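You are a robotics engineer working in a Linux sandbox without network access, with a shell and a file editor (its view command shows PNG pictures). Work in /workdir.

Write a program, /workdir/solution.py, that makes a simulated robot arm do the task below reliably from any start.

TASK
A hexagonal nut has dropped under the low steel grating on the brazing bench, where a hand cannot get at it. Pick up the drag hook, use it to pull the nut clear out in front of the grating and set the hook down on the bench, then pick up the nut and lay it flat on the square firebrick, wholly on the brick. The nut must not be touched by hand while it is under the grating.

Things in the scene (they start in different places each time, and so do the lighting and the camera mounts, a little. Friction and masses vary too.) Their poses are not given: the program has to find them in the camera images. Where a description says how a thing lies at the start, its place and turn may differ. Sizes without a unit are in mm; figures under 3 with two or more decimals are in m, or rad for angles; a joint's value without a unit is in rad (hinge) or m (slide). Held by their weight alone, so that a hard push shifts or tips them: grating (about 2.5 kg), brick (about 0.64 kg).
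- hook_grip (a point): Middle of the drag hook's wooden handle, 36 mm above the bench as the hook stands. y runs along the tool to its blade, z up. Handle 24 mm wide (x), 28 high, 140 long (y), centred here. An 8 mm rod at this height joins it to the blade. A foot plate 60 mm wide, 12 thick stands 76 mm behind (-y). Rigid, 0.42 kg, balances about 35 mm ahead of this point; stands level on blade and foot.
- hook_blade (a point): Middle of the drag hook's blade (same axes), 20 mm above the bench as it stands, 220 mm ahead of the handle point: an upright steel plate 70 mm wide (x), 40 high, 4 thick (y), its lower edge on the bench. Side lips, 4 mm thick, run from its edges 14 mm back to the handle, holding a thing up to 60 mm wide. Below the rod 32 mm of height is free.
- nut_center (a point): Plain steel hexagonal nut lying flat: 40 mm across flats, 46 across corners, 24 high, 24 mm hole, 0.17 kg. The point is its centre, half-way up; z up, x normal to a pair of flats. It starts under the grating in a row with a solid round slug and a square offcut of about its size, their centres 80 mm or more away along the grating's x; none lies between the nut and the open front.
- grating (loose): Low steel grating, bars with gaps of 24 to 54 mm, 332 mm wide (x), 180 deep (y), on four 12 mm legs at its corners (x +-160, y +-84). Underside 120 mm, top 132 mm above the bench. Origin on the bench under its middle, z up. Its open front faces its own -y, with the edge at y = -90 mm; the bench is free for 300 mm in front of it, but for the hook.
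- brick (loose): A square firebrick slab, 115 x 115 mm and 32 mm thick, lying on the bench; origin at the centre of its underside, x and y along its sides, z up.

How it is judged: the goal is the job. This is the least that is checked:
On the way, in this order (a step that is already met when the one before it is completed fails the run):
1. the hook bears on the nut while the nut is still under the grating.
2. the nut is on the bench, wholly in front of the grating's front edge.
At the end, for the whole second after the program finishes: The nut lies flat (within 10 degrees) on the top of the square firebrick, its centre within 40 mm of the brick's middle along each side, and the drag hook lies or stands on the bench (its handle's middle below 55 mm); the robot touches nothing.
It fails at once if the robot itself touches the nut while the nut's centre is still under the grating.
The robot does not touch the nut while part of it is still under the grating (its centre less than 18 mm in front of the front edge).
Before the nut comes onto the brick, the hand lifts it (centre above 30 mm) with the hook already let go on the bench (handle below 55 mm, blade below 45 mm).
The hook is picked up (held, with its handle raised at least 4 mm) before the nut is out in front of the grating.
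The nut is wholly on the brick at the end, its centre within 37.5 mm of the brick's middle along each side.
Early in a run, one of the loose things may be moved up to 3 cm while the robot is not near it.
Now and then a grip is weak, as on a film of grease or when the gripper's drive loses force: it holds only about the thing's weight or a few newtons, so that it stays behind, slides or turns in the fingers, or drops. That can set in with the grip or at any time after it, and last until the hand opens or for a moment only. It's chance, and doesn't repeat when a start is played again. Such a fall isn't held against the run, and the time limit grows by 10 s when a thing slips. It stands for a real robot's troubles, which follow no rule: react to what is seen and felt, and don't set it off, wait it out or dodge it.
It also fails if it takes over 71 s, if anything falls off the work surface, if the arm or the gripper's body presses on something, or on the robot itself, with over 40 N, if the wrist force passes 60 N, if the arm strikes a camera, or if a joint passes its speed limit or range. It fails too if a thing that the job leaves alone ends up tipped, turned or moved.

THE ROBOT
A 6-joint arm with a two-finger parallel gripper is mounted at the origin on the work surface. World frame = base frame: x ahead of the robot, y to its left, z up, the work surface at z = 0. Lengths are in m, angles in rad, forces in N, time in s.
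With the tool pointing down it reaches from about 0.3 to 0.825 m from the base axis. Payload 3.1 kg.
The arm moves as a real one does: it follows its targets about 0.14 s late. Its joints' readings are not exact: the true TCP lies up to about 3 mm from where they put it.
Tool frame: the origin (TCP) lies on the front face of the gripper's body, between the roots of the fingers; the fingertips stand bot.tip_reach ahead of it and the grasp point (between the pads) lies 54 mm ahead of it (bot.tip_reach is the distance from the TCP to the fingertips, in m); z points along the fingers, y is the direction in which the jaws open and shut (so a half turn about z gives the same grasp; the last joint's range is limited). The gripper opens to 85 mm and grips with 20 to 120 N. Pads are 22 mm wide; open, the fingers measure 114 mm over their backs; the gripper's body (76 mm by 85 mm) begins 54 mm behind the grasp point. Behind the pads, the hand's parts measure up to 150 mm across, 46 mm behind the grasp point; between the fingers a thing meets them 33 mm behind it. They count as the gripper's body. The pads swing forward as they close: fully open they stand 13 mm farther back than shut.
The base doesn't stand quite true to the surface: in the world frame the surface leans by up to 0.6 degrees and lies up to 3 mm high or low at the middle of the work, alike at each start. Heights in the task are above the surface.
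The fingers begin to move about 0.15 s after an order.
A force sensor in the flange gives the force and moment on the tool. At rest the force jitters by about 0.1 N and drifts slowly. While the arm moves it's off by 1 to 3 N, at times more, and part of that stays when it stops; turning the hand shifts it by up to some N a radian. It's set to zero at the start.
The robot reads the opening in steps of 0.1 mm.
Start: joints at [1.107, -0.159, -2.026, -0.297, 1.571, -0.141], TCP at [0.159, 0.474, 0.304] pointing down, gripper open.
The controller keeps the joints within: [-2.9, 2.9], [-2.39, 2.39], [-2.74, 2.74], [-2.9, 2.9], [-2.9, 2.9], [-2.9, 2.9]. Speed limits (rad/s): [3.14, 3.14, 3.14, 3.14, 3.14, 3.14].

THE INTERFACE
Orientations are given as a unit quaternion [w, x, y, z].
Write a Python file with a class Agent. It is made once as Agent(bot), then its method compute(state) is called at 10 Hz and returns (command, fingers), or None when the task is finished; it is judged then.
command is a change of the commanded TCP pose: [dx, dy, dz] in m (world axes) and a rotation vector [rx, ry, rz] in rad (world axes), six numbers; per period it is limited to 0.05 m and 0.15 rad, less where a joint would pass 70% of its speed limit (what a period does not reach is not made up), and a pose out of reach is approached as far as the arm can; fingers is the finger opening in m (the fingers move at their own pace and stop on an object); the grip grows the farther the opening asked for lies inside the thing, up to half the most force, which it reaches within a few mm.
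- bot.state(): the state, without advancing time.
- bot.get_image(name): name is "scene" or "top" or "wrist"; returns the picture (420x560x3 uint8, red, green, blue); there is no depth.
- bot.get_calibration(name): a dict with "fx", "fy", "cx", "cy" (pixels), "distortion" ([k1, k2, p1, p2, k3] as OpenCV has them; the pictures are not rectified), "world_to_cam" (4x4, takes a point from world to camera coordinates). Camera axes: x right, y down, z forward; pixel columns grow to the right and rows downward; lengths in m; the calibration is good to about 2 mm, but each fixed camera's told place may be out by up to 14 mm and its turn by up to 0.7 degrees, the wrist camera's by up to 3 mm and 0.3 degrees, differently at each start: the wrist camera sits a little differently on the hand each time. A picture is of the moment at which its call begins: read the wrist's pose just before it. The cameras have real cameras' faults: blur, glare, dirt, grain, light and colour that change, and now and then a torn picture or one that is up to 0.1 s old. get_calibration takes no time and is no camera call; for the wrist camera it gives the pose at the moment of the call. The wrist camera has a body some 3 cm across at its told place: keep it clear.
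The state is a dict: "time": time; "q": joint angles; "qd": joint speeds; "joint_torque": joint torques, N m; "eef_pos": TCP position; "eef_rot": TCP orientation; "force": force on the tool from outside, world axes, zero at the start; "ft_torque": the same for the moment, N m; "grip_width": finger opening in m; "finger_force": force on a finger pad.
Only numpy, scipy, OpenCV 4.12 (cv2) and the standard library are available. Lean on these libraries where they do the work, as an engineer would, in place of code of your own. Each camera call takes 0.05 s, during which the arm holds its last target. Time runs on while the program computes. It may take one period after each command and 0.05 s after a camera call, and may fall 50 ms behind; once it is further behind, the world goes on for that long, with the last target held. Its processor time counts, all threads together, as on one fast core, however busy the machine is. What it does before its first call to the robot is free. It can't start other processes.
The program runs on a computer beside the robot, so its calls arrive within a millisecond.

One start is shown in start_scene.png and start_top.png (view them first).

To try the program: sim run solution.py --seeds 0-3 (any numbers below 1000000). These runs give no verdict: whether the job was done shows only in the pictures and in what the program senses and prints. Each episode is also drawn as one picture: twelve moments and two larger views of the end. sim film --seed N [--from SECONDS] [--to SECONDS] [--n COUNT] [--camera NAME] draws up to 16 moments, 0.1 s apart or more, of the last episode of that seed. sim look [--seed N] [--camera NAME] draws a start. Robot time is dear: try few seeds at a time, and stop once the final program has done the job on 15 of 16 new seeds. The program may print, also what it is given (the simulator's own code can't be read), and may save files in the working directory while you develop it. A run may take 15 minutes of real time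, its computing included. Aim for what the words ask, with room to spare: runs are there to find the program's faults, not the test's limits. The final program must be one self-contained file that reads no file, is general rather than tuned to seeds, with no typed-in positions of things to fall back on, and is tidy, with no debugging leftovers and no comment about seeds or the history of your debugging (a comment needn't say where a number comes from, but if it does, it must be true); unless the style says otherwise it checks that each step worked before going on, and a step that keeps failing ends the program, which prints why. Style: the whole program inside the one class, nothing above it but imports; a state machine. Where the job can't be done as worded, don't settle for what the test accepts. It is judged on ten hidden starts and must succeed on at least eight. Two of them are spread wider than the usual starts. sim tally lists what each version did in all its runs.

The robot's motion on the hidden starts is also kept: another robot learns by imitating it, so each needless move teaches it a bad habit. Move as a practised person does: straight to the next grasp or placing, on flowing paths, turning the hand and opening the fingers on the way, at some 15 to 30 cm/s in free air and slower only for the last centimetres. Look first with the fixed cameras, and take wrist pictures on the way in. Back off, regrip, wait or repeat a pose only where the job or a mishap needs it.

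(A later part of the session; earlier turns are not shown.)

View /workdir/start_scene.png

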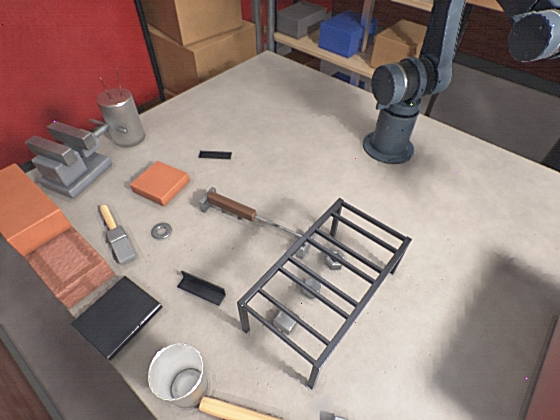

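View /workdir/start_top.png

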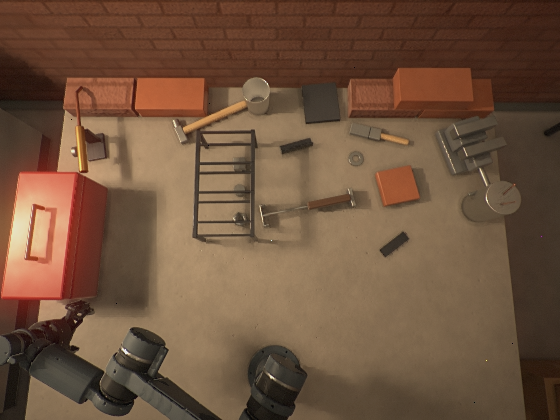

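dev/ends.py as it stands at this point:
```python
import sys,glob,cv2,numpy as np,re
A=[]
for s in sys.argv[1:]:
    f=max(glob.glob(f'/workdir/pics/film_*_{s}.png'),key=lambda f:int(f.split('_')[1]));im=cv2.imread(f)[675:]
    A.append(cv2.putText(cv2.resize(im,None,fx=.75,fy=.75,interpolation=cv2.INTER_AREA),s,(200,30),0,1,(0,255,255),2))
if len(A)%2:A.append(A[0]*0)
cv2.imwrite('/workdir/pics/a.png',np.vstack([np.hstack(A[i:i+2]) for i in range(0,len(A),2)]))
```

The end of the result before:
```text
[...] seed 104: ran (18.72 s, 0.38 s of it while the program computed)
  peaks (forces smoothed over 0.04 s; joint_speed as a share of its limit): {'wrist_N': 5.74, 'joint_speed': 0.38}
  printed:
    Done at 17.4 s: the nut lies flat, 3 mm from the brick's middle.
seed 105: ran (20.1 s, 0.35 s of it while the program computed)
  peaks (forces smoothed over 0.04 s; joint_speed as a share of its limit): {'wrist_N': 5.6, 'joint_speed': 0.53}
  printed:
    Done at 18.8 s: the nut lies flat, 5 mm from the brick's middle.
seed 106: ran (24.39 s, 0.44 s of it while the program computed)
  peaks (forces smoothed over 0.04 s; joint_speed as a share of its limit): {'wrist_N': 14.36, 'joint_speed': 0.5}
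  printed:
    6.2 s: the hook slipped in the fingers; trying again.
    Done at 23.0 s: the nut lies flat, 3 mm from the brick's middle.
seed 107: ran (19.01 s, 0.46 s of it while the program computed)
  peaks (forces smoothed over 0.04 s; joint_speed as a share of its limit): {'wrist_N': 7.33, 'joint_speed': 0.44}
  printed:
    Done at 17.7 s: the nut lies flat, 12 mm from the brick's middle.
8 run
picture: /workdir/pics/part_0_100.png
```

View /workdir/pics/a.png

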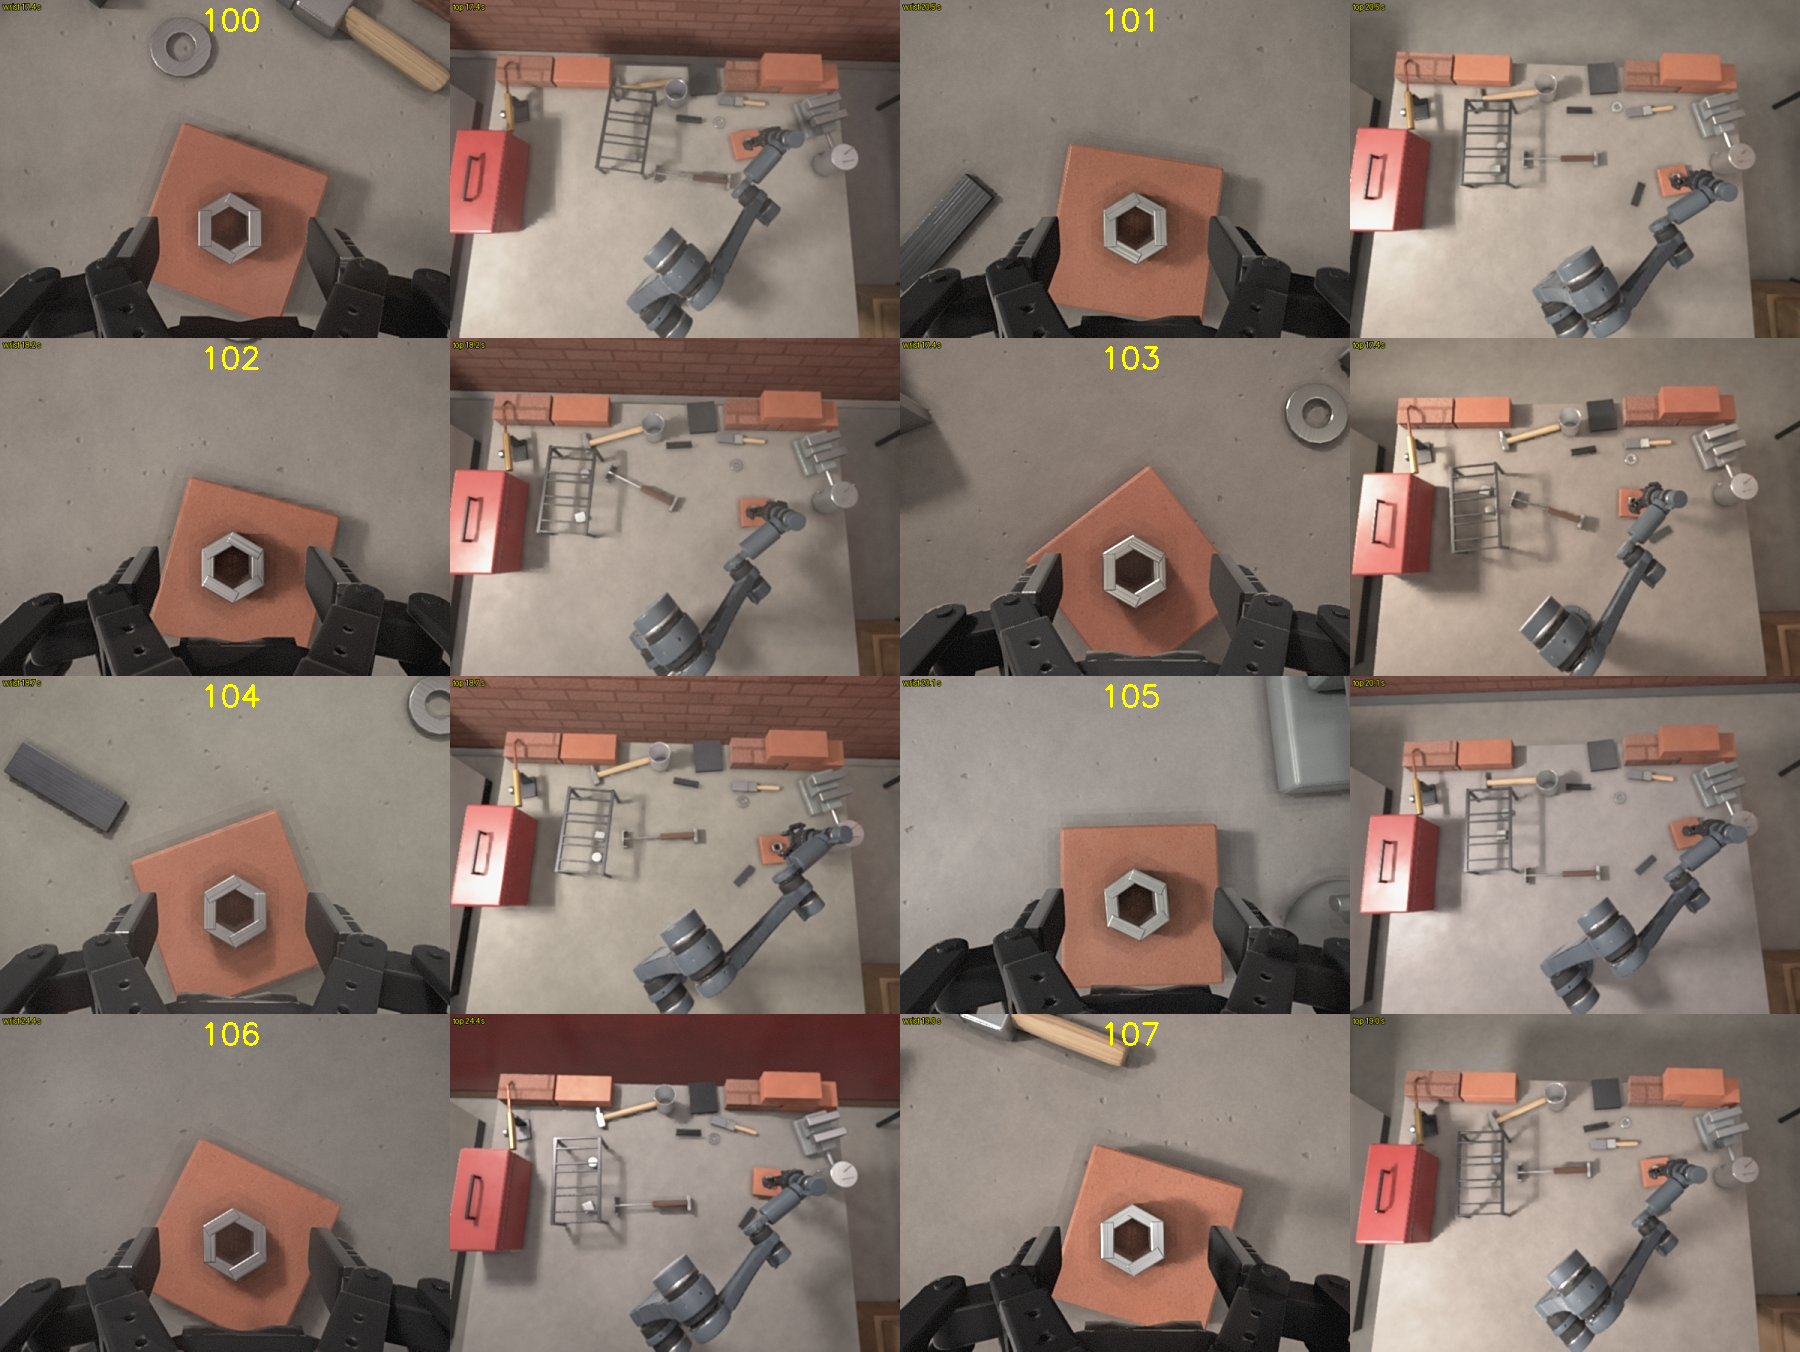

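```bash
cd /workdir; cat > dev/diff.py <<'E'
import sys,subprocess,cv2,numpy as np
A=[]
for s in sys.argv[1:]:
    f=subprocess.run(['sim','film','--seed',s,'--n','2','--camera','scene'],capture_output=True,text=True).stdout.split()[-1]
    im=cv2.imread(f);h,w=im.shape[:2];w=h*4//3
    a,b=(cv2.cvtColor(im[:,i*w:(i+1)*w],cv2.COLOR_BGR2GRAY) for i in (0,1))
    A.append(cv2.putText(cv2.resize(np.dstack([a,a,b]),(600,450)),s,(200,30),0,1,(0,255,255),2))
while len(A)%3:A.append(A[0]*0)
cv2.imwrite('/workdir/pics/a.png',np.vstack([np.hstack(A[i:i+3]) for i in range(0,len(A),3)]))
E
python3 dev/diff.py $(seq 100 107); sim film --seed 106 --from 5 --to 9.5 --n 12 --camera wrist; cp $(ls -t pics/part*106*|head -1) pics/b.png
```

View /workdir/pics/a.png

View /workdir/pics/b.png

```text
picture: /workdir/pics/part_9_106.png
```

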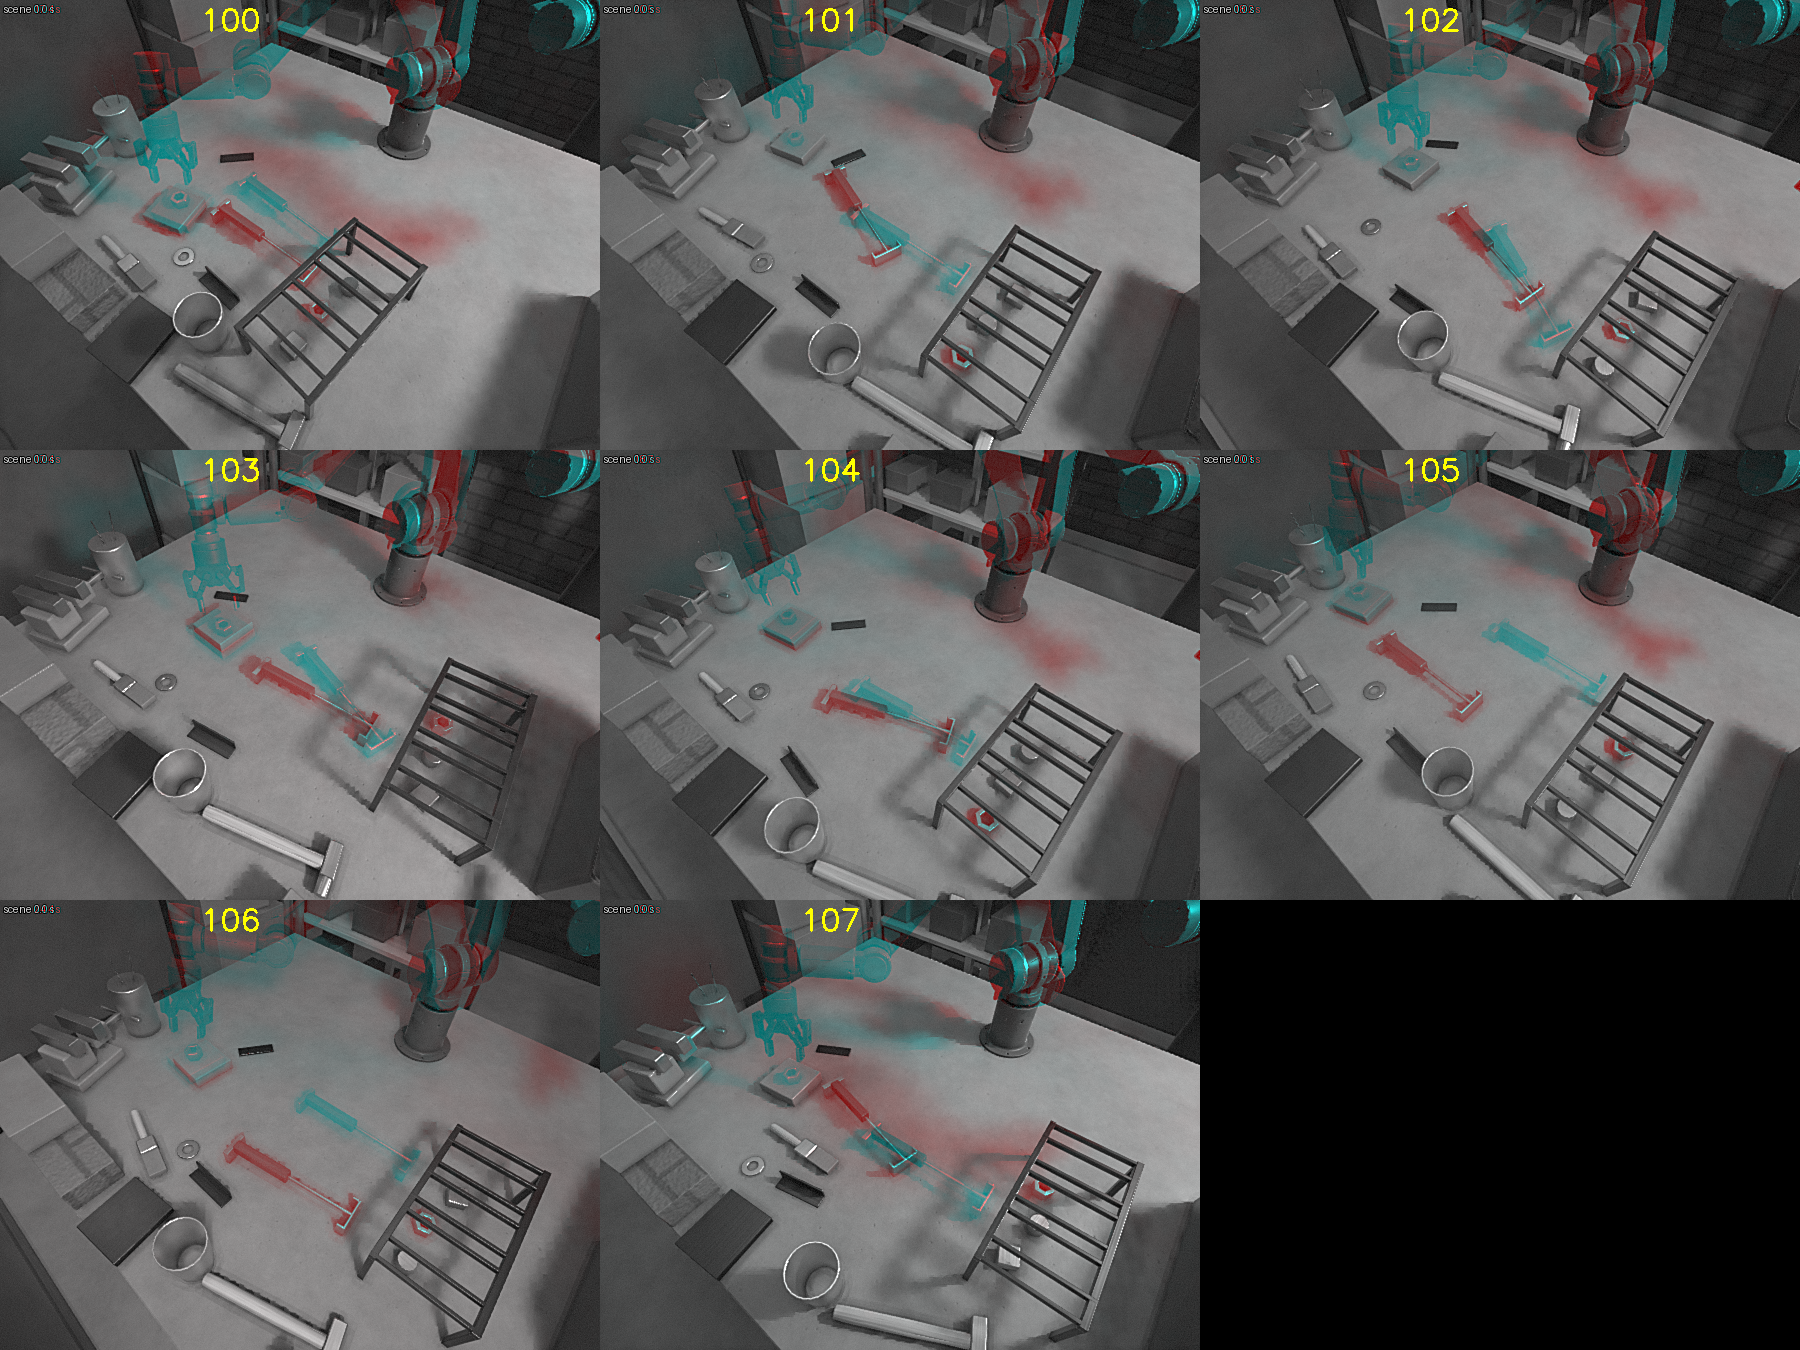

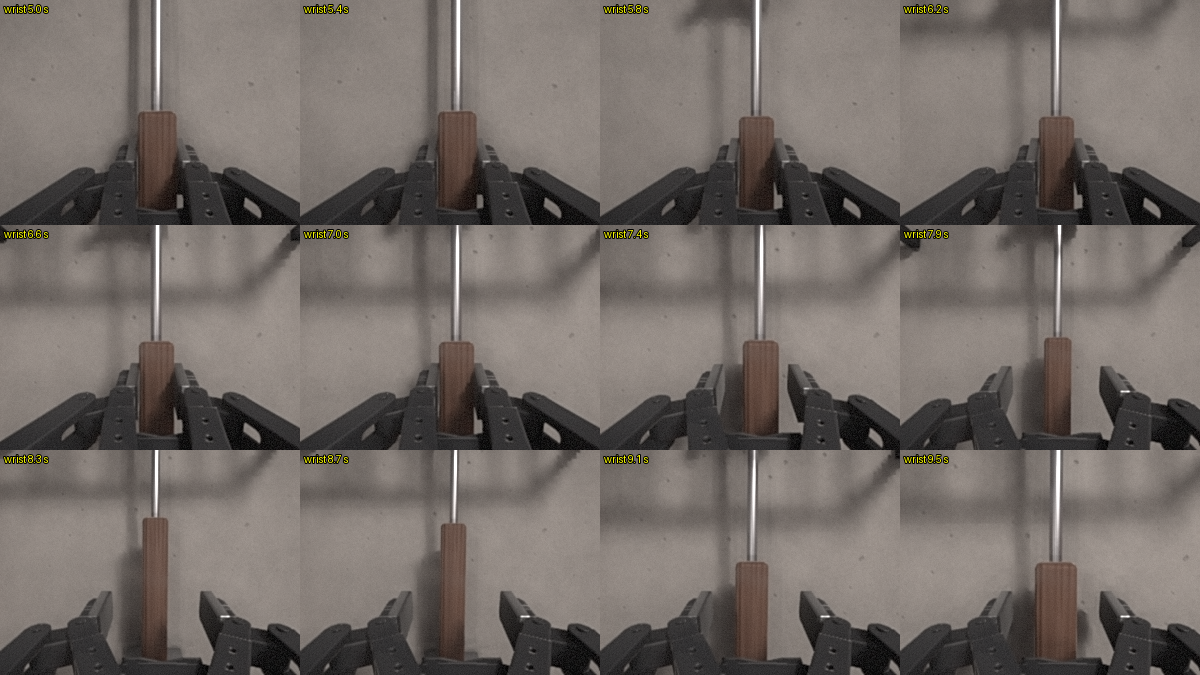

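```bash
cd /workdir; cat > /tmp/b.py <<'E'
import subprocess,cv2,numpy as np
def film(*a): return cv2.imread(subprocess.run(['sim','film',*map(str,a)],capture_output=True,text=True).stdout.split()[-1])
A=[]
for s in (100,103,104,106):
    r=[]
    for t0,t1 in ((0,6),(6,30)):
        im=film('--seed',s,'--n',2,'--from',t0,'--to',t1,'--camera','scene');h=im.shape[0];w=h*4//3
        a,b=(cv2.cvtColor(im[:,i*w:(i+1)*w],cv2.COLOR_BGR2GRAY) for i in (0,1))
        r.append(cv2.resize(cv2.resize(np.dstack([a,a,b]),(600,450))[120:270,110:310],(400,300)))
    A.append(np.vstack(r))
im=film('--seed',105,'--n',2,'--from',17.6,'--to',18.3,'--camera','scene');h=im.shape[0];w=h*4//3
im2=film('--seed',105,'--n',2,'--from',17.6,'--to',18.3,'--camera','top')
B=np.hstack([cv2.resize(cv2.resize(im[:,w:2*w],(600,450))[30:210,40:280],(800,600)),cv2.resize(cv2.resize(im2[:,w:2*w],(600,450))[120:300,360:600],(800,600))])
cv2.imwrite('pics/a.png',np.vstack([np.hstack(A),B]))
E
python3 /tmp/b.py
```

View /workdir/pics/a.png

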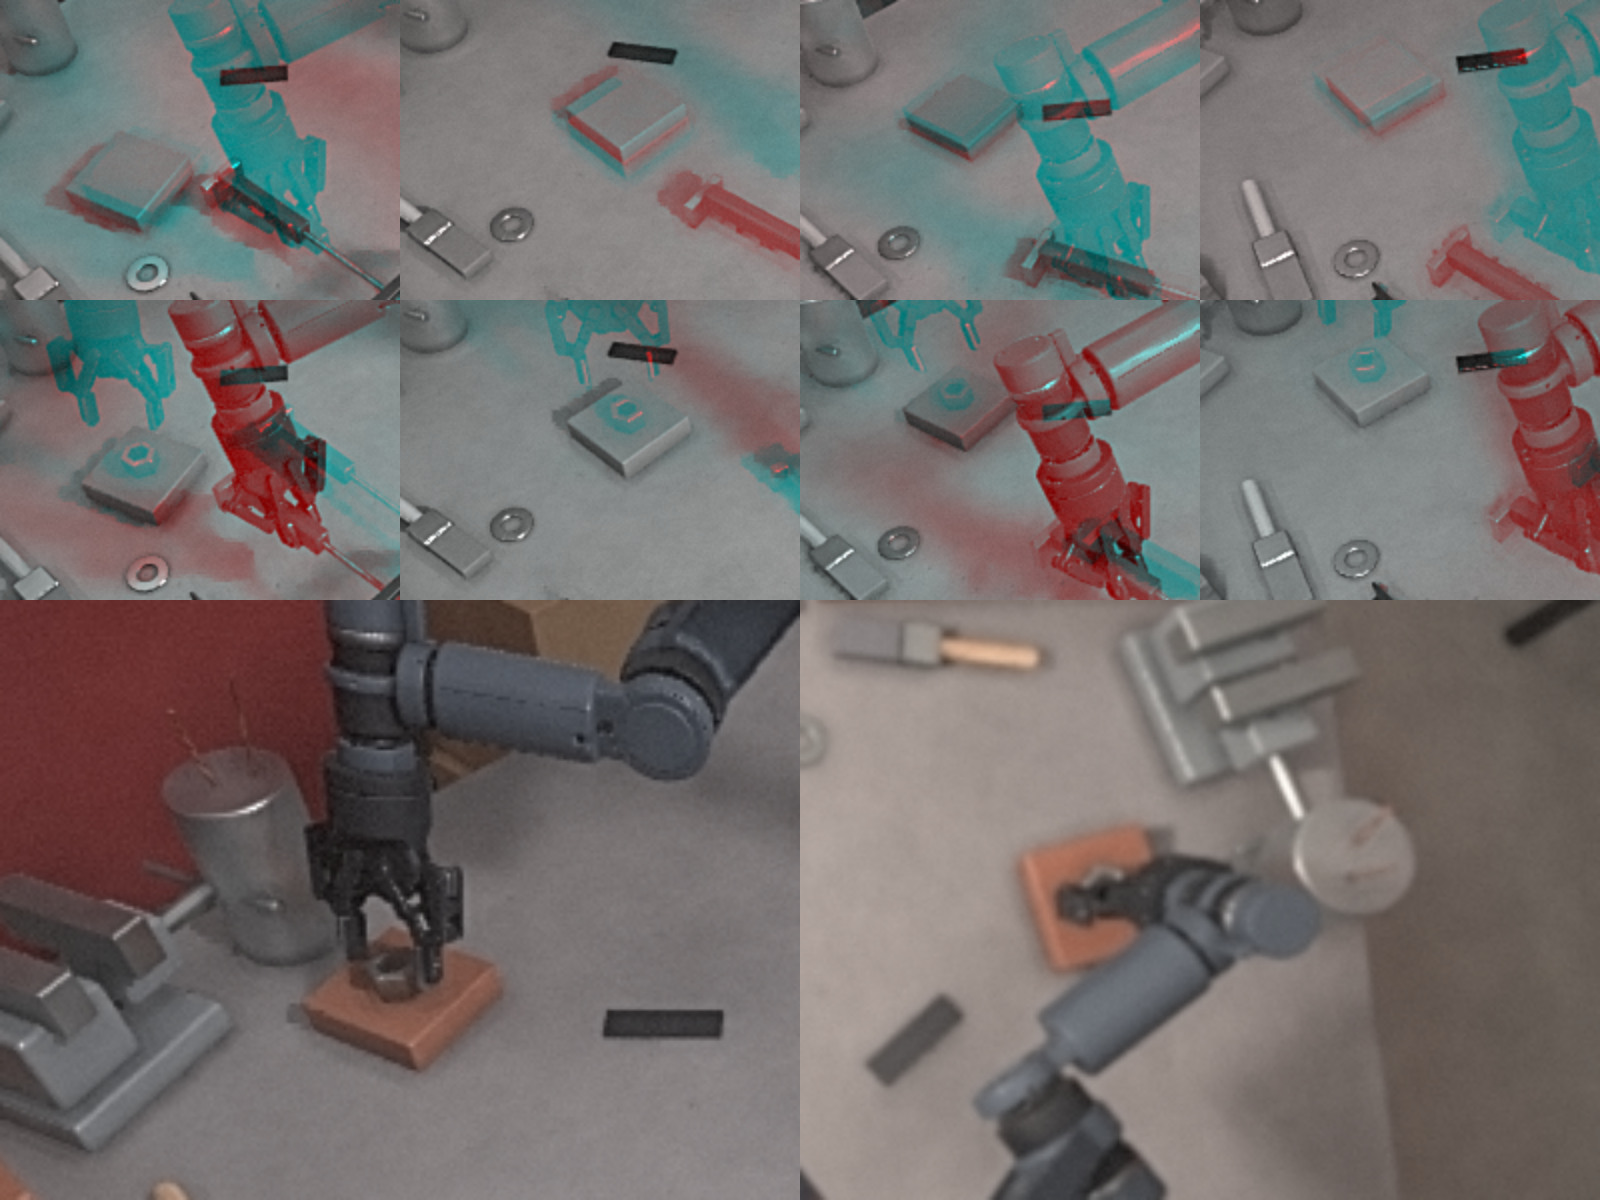

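```bash
cd /workdir; sim run solution.py --seeds 108-115 | grep -v drawn; python3 dev/ends.py $(seq 108 115); cp pics/a.png pics/b.png; python3 dev/diff.py $(seq 108 115)
```

View /workdir/pics/b.png

View /workdir/pics/a.png

```text
seed 108: ran (18.38 s, 0.48 s of it while the program computed)
  peaks (forces smoothed over 0.04 s; joint_speed as a share of its limit): {'wrist_N': 5.8, 'joint_speed': 0.34}
  printed:
    Done at 17.0 s: the nut lies flat, 3 mm from the brick's middle.
seed 109: ran (19.4 s, 0.45 s of it while the program computed)
  peaks (forces smoothed over 0.04 s; joint_speed as a share of its limit): {'wrist_N': 5.92, 'joint_speed': 0.43}
  printed:
    Done at 18.1 s: the nut lies flat, 9 mm from the brick's middle.
seed 110: ran (19.45 s, 0.35 s of it while the program computed)
  peaks (forces smoothed over 0.04 s; joint_speed as a share of its limit): {'wrist_N': 5.94, 'joint_speed': 0.41}
  printed:
    Done at 18.1 s: the nut lies flat, 15 mm from the brick's middle.
seed 111: ran (19.23 s, 0.43 s of it while the program computed)
  peaks (forces smoothed over 0.04 s; joint_speed as a share of its limit): {'wrist_N': 5.69, 'joint_speed': 0.45}
  printed:
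    Done at 17.9 s: the nut lies flat, 9 mm from the brick's middle.
seed 112: ran (30.32 s, 0.42 s of it while the program computed)
  peaks (forces smoothed over 0.04 s; joint_speed as a share of its limit): {'wrist_N': 15.02, 'joint_speed': 0.33}
  printed:
    6.2 s: the hook slipped in the fingers; trying again.
    14.0 s: the hook slipped in the fingers; trying again.
    Done at 29.0 s: the nut lies flat, 3 mm from the brick's middle.
seed 113: ran (18.32 s, 0.37 s of it while the program computed)
  peaks (forces smoothed over 0.04 s; joint_speed as a share of its limit): {'wrist_N': 5.87, 'joint_speed': 0.36}
  printed:
    Done at 17.0 s: the nut lies flat, 5 mm from the brick's middle.
seed 114: ran (19.14 s, 0.34 s of it while the program computed)
  peaks (forces smoothed over 0.04 s; joint_speed as a share of its limit): {'wrist_N': 6.1, 'joint_speed': 0.46}
  printed:
    Done at 17.8 s: the nut lies flat, 4 mm from the brick's middle.
seed 115: ran (19.15 s, 0.35 s of it while the program computed)
  peaks (forces smoothed over 0.04 s; joint_speed as a share of its limit): {'wrist_N': 5.66, 'joint_speed': 0.35}
  printed:
    Done at 17.8 s: the nut lies flat, 1 mm from the brick's middle.
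8 run
```

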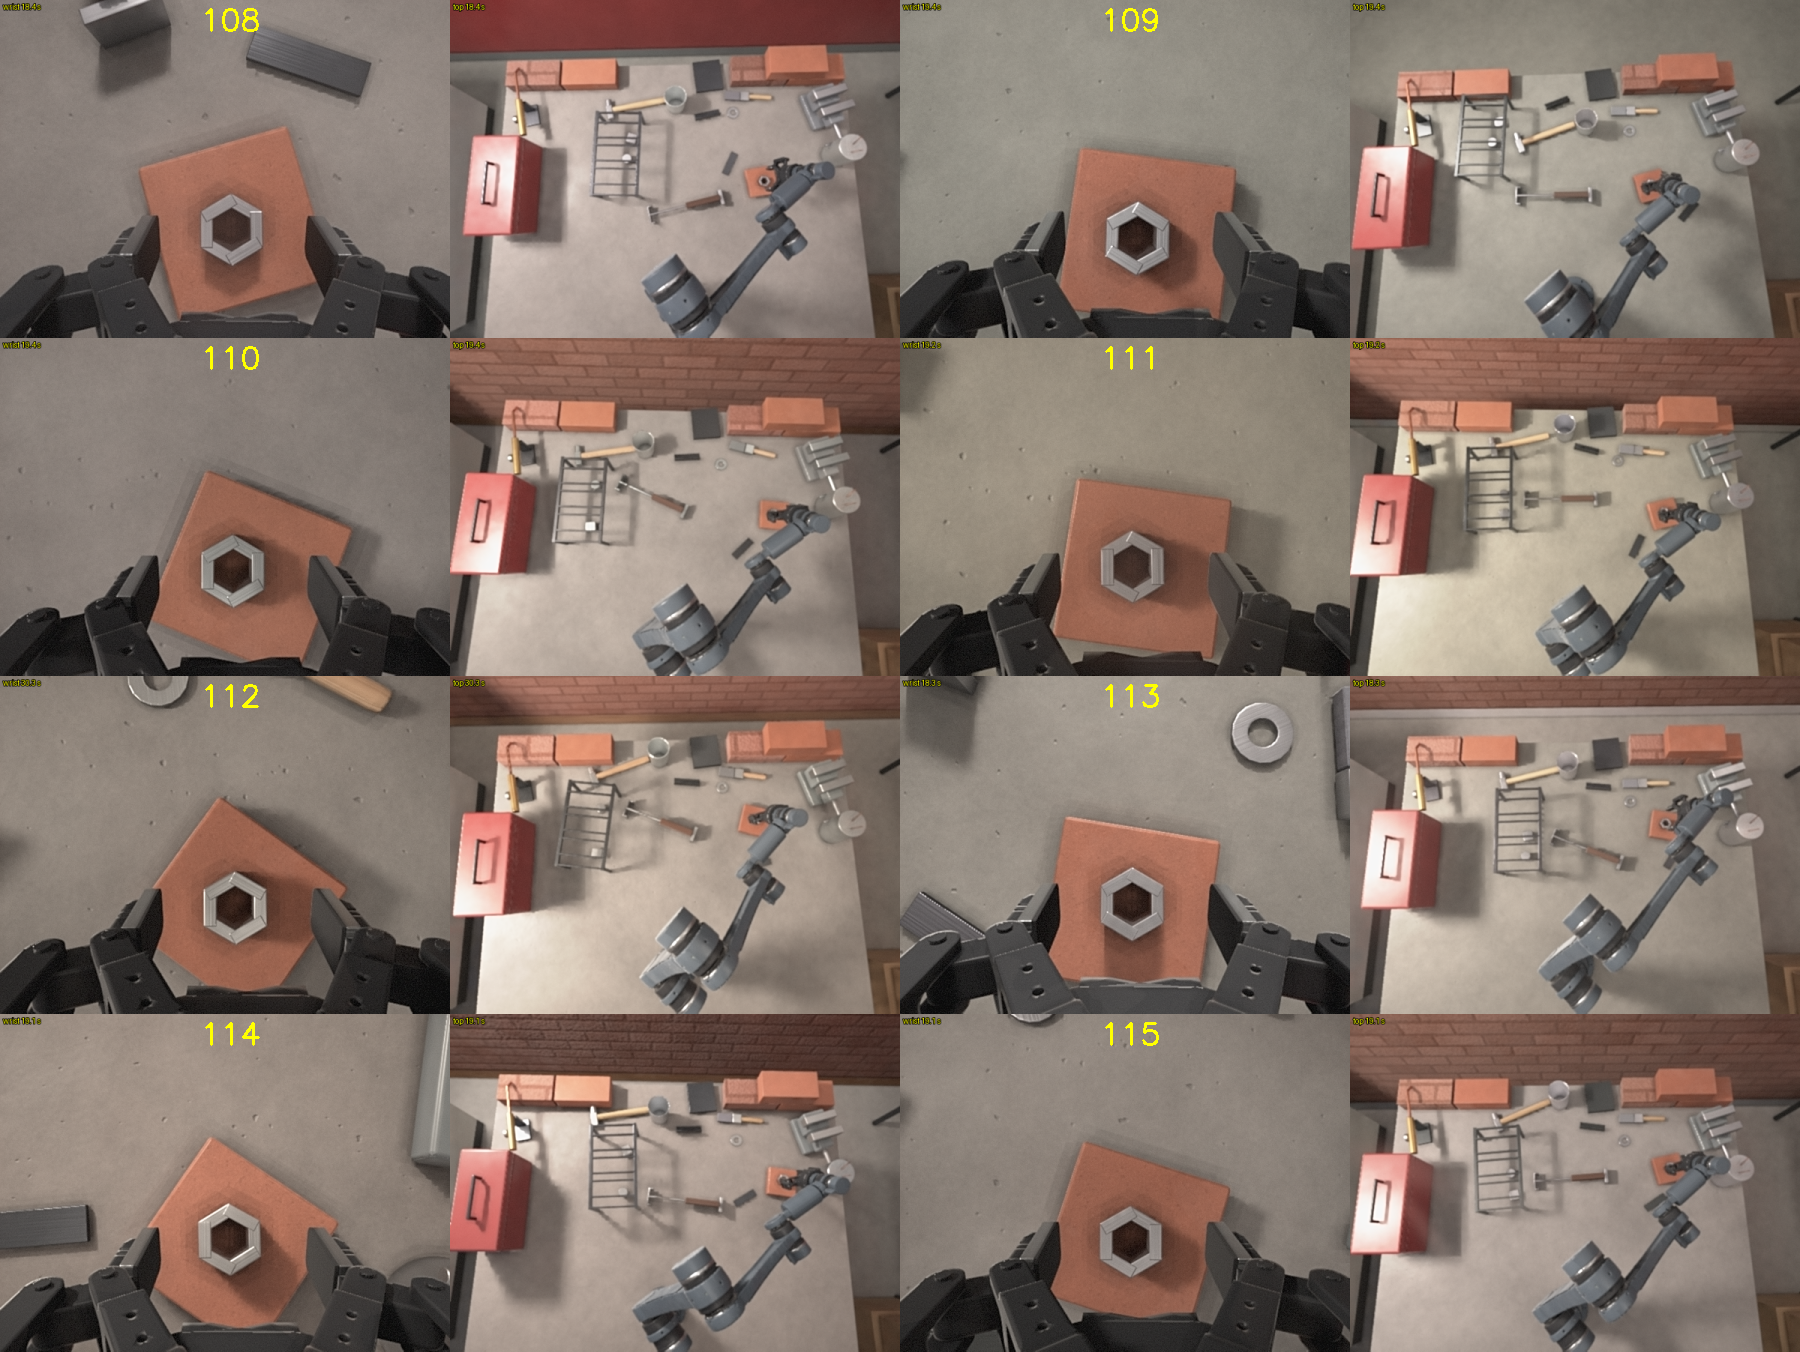

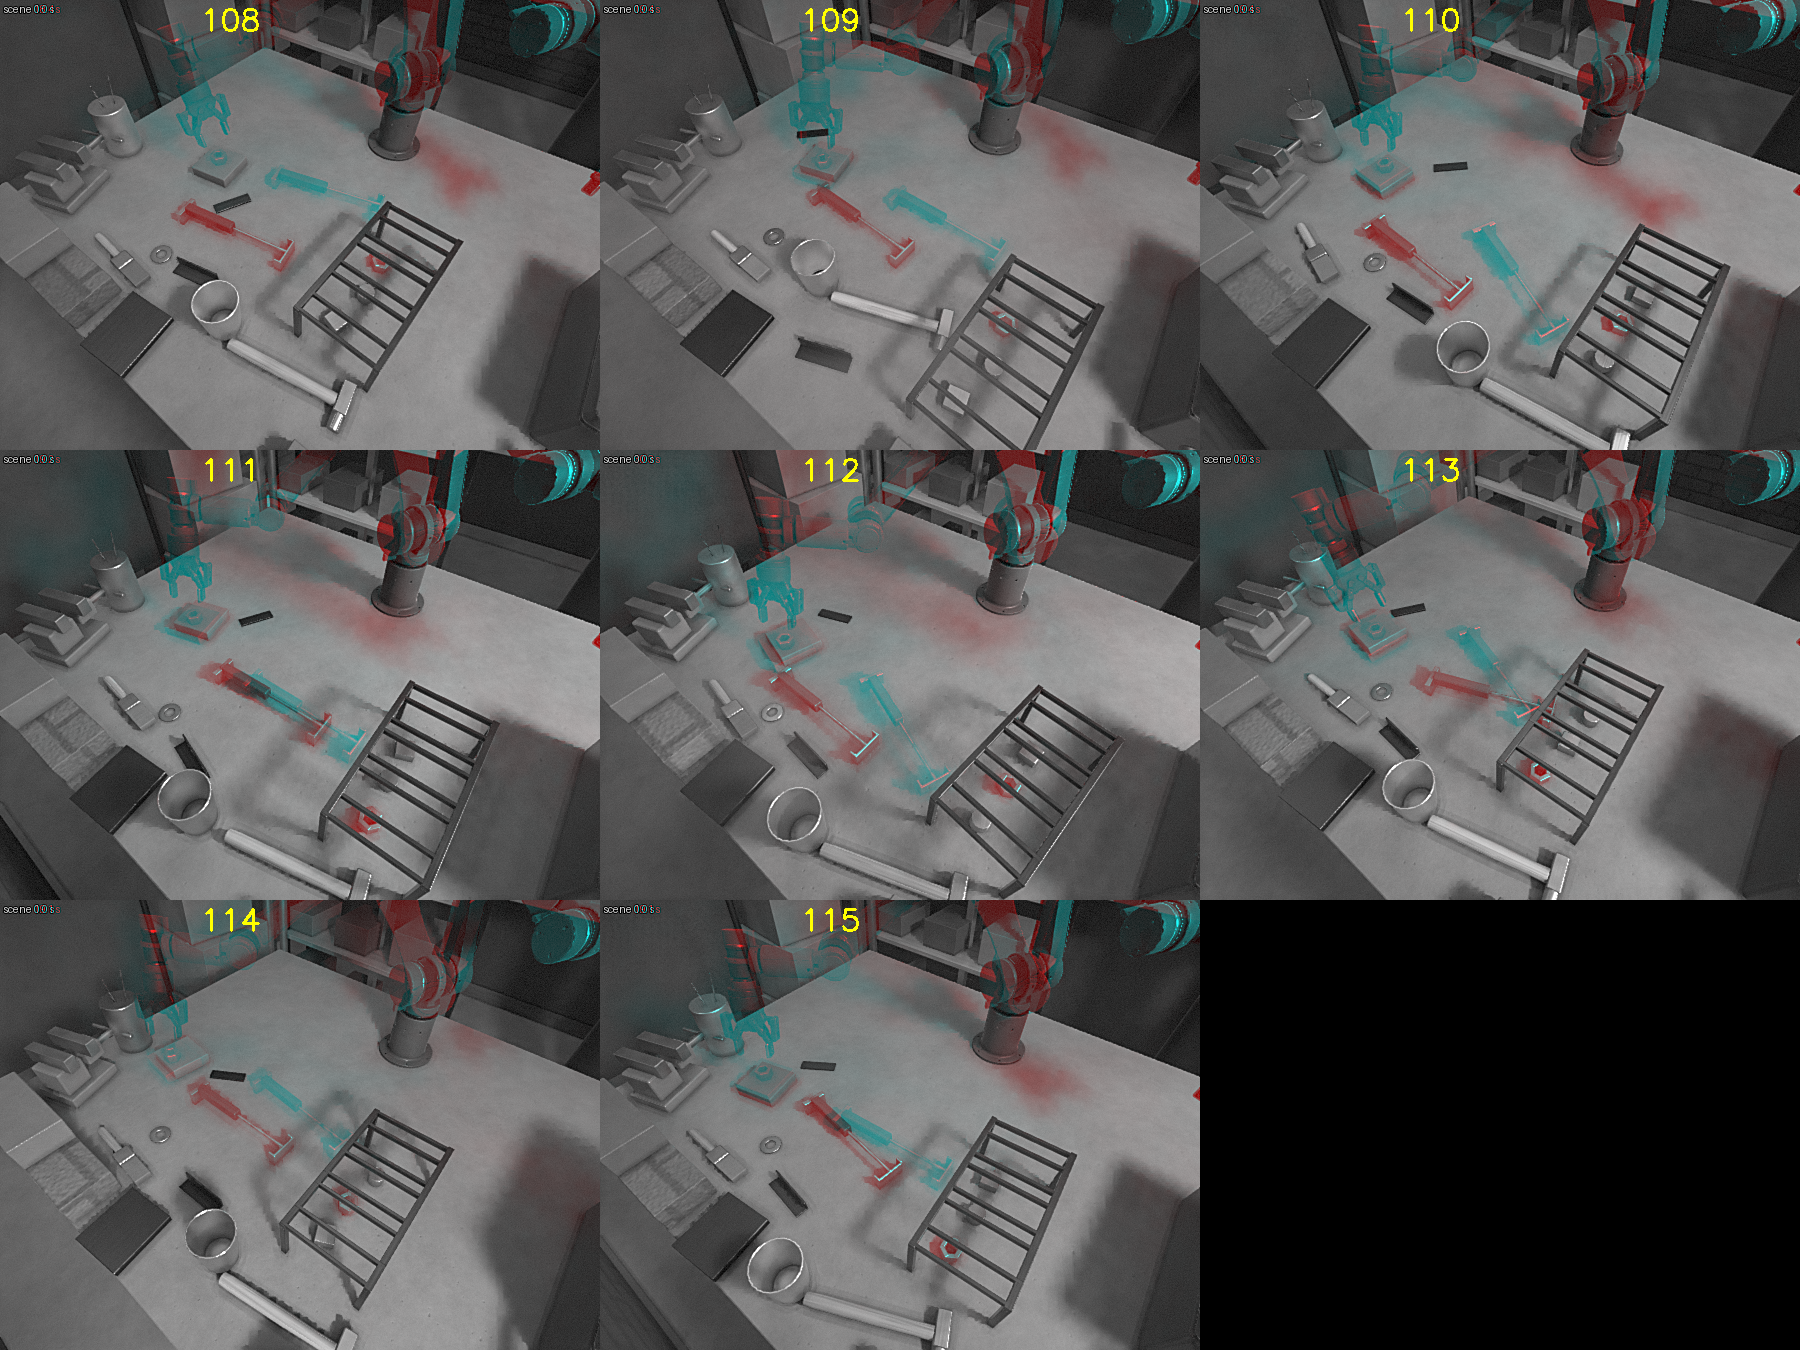

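```bash
cd /workdir; cat > /tmp/c.py <<'E'
import subprocess,cv2,numpy as np
def film(*a): return cv2.imread(subprocess.run(['sim','film',*map(str,a)],capture_output=True,text=True).stdout.split()[-1])
A=[film('--seed',112,'--n',8,'--from',a,'--to',b,'--camera',c) for a,b,c in ((5,7.5,'wrist'),(11.8,15.3,'wrist'),(11.8,15.3,'scene'))]
cv2.imwrite('pics/a.png',np.vstack(A))
E
python3 /tmp/c.py; sim tally | tail -8; grep -n -i -E "seed|debug|open\(" solution.py; head -12 solution.py
```

View /workdir/pics/a.png

```text
version 8, dev/logged.py: 1 runs, on seeds 9; peak wrist force 44 N, highest fall 26 mm, largest shift of a thing to be left alone 0 mm
version 9, dev/logged.py: 1 runs, on seeds 6; peak wrist force 6 N, highest fall 19 mm, largest shift of a thing to be left alone 0 mm
version 10, dev/logged.py: 1 runs, on seeds 8; peak wrist force 8 N, highest fall 51 mm, largest shift of a thing to be left alone 0 mm
version 11, dev/logged.py: 1 runs, on seeds 10; peak wrist force 5 N, highest fall 7 mm, largest shift of a thing to be left alone 0 mm
version 12, dev/logged.py: 1 runs, on seeds 11; peak wrist force 6 N, highest fall 0 mm, largest shift of a thing to be left alone 0 mm
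version 13, dev/logged.py: 1 runs, on seeds 12; peak wrist force 20 N, highest fall 17 mm, largest shift of a thing to be left alone 18 mm
version 14, dev/logged.py: 1 runs, on seeds 13; peak wrist force 6 N, highest fall 20 mm, largest shift of a thing to be left alone 0 mm
version 15, solution.py as it stands: 16 runs, on seeds 100-115; peak wrist force 15 N, highest fall 2 mm, largest shift of a thing to be left alone 0 mm
from collections import Counter
from types import SimpleNamespace

import cv2
import numpy as np
from scipy.spatial.transform import Rotation


class Agent:
    """Drags a nut out from under a grating with a hook, then lays it on a firebrick.

    Each state is a method `_on_<name>`, called once a period, that returns the next state
```

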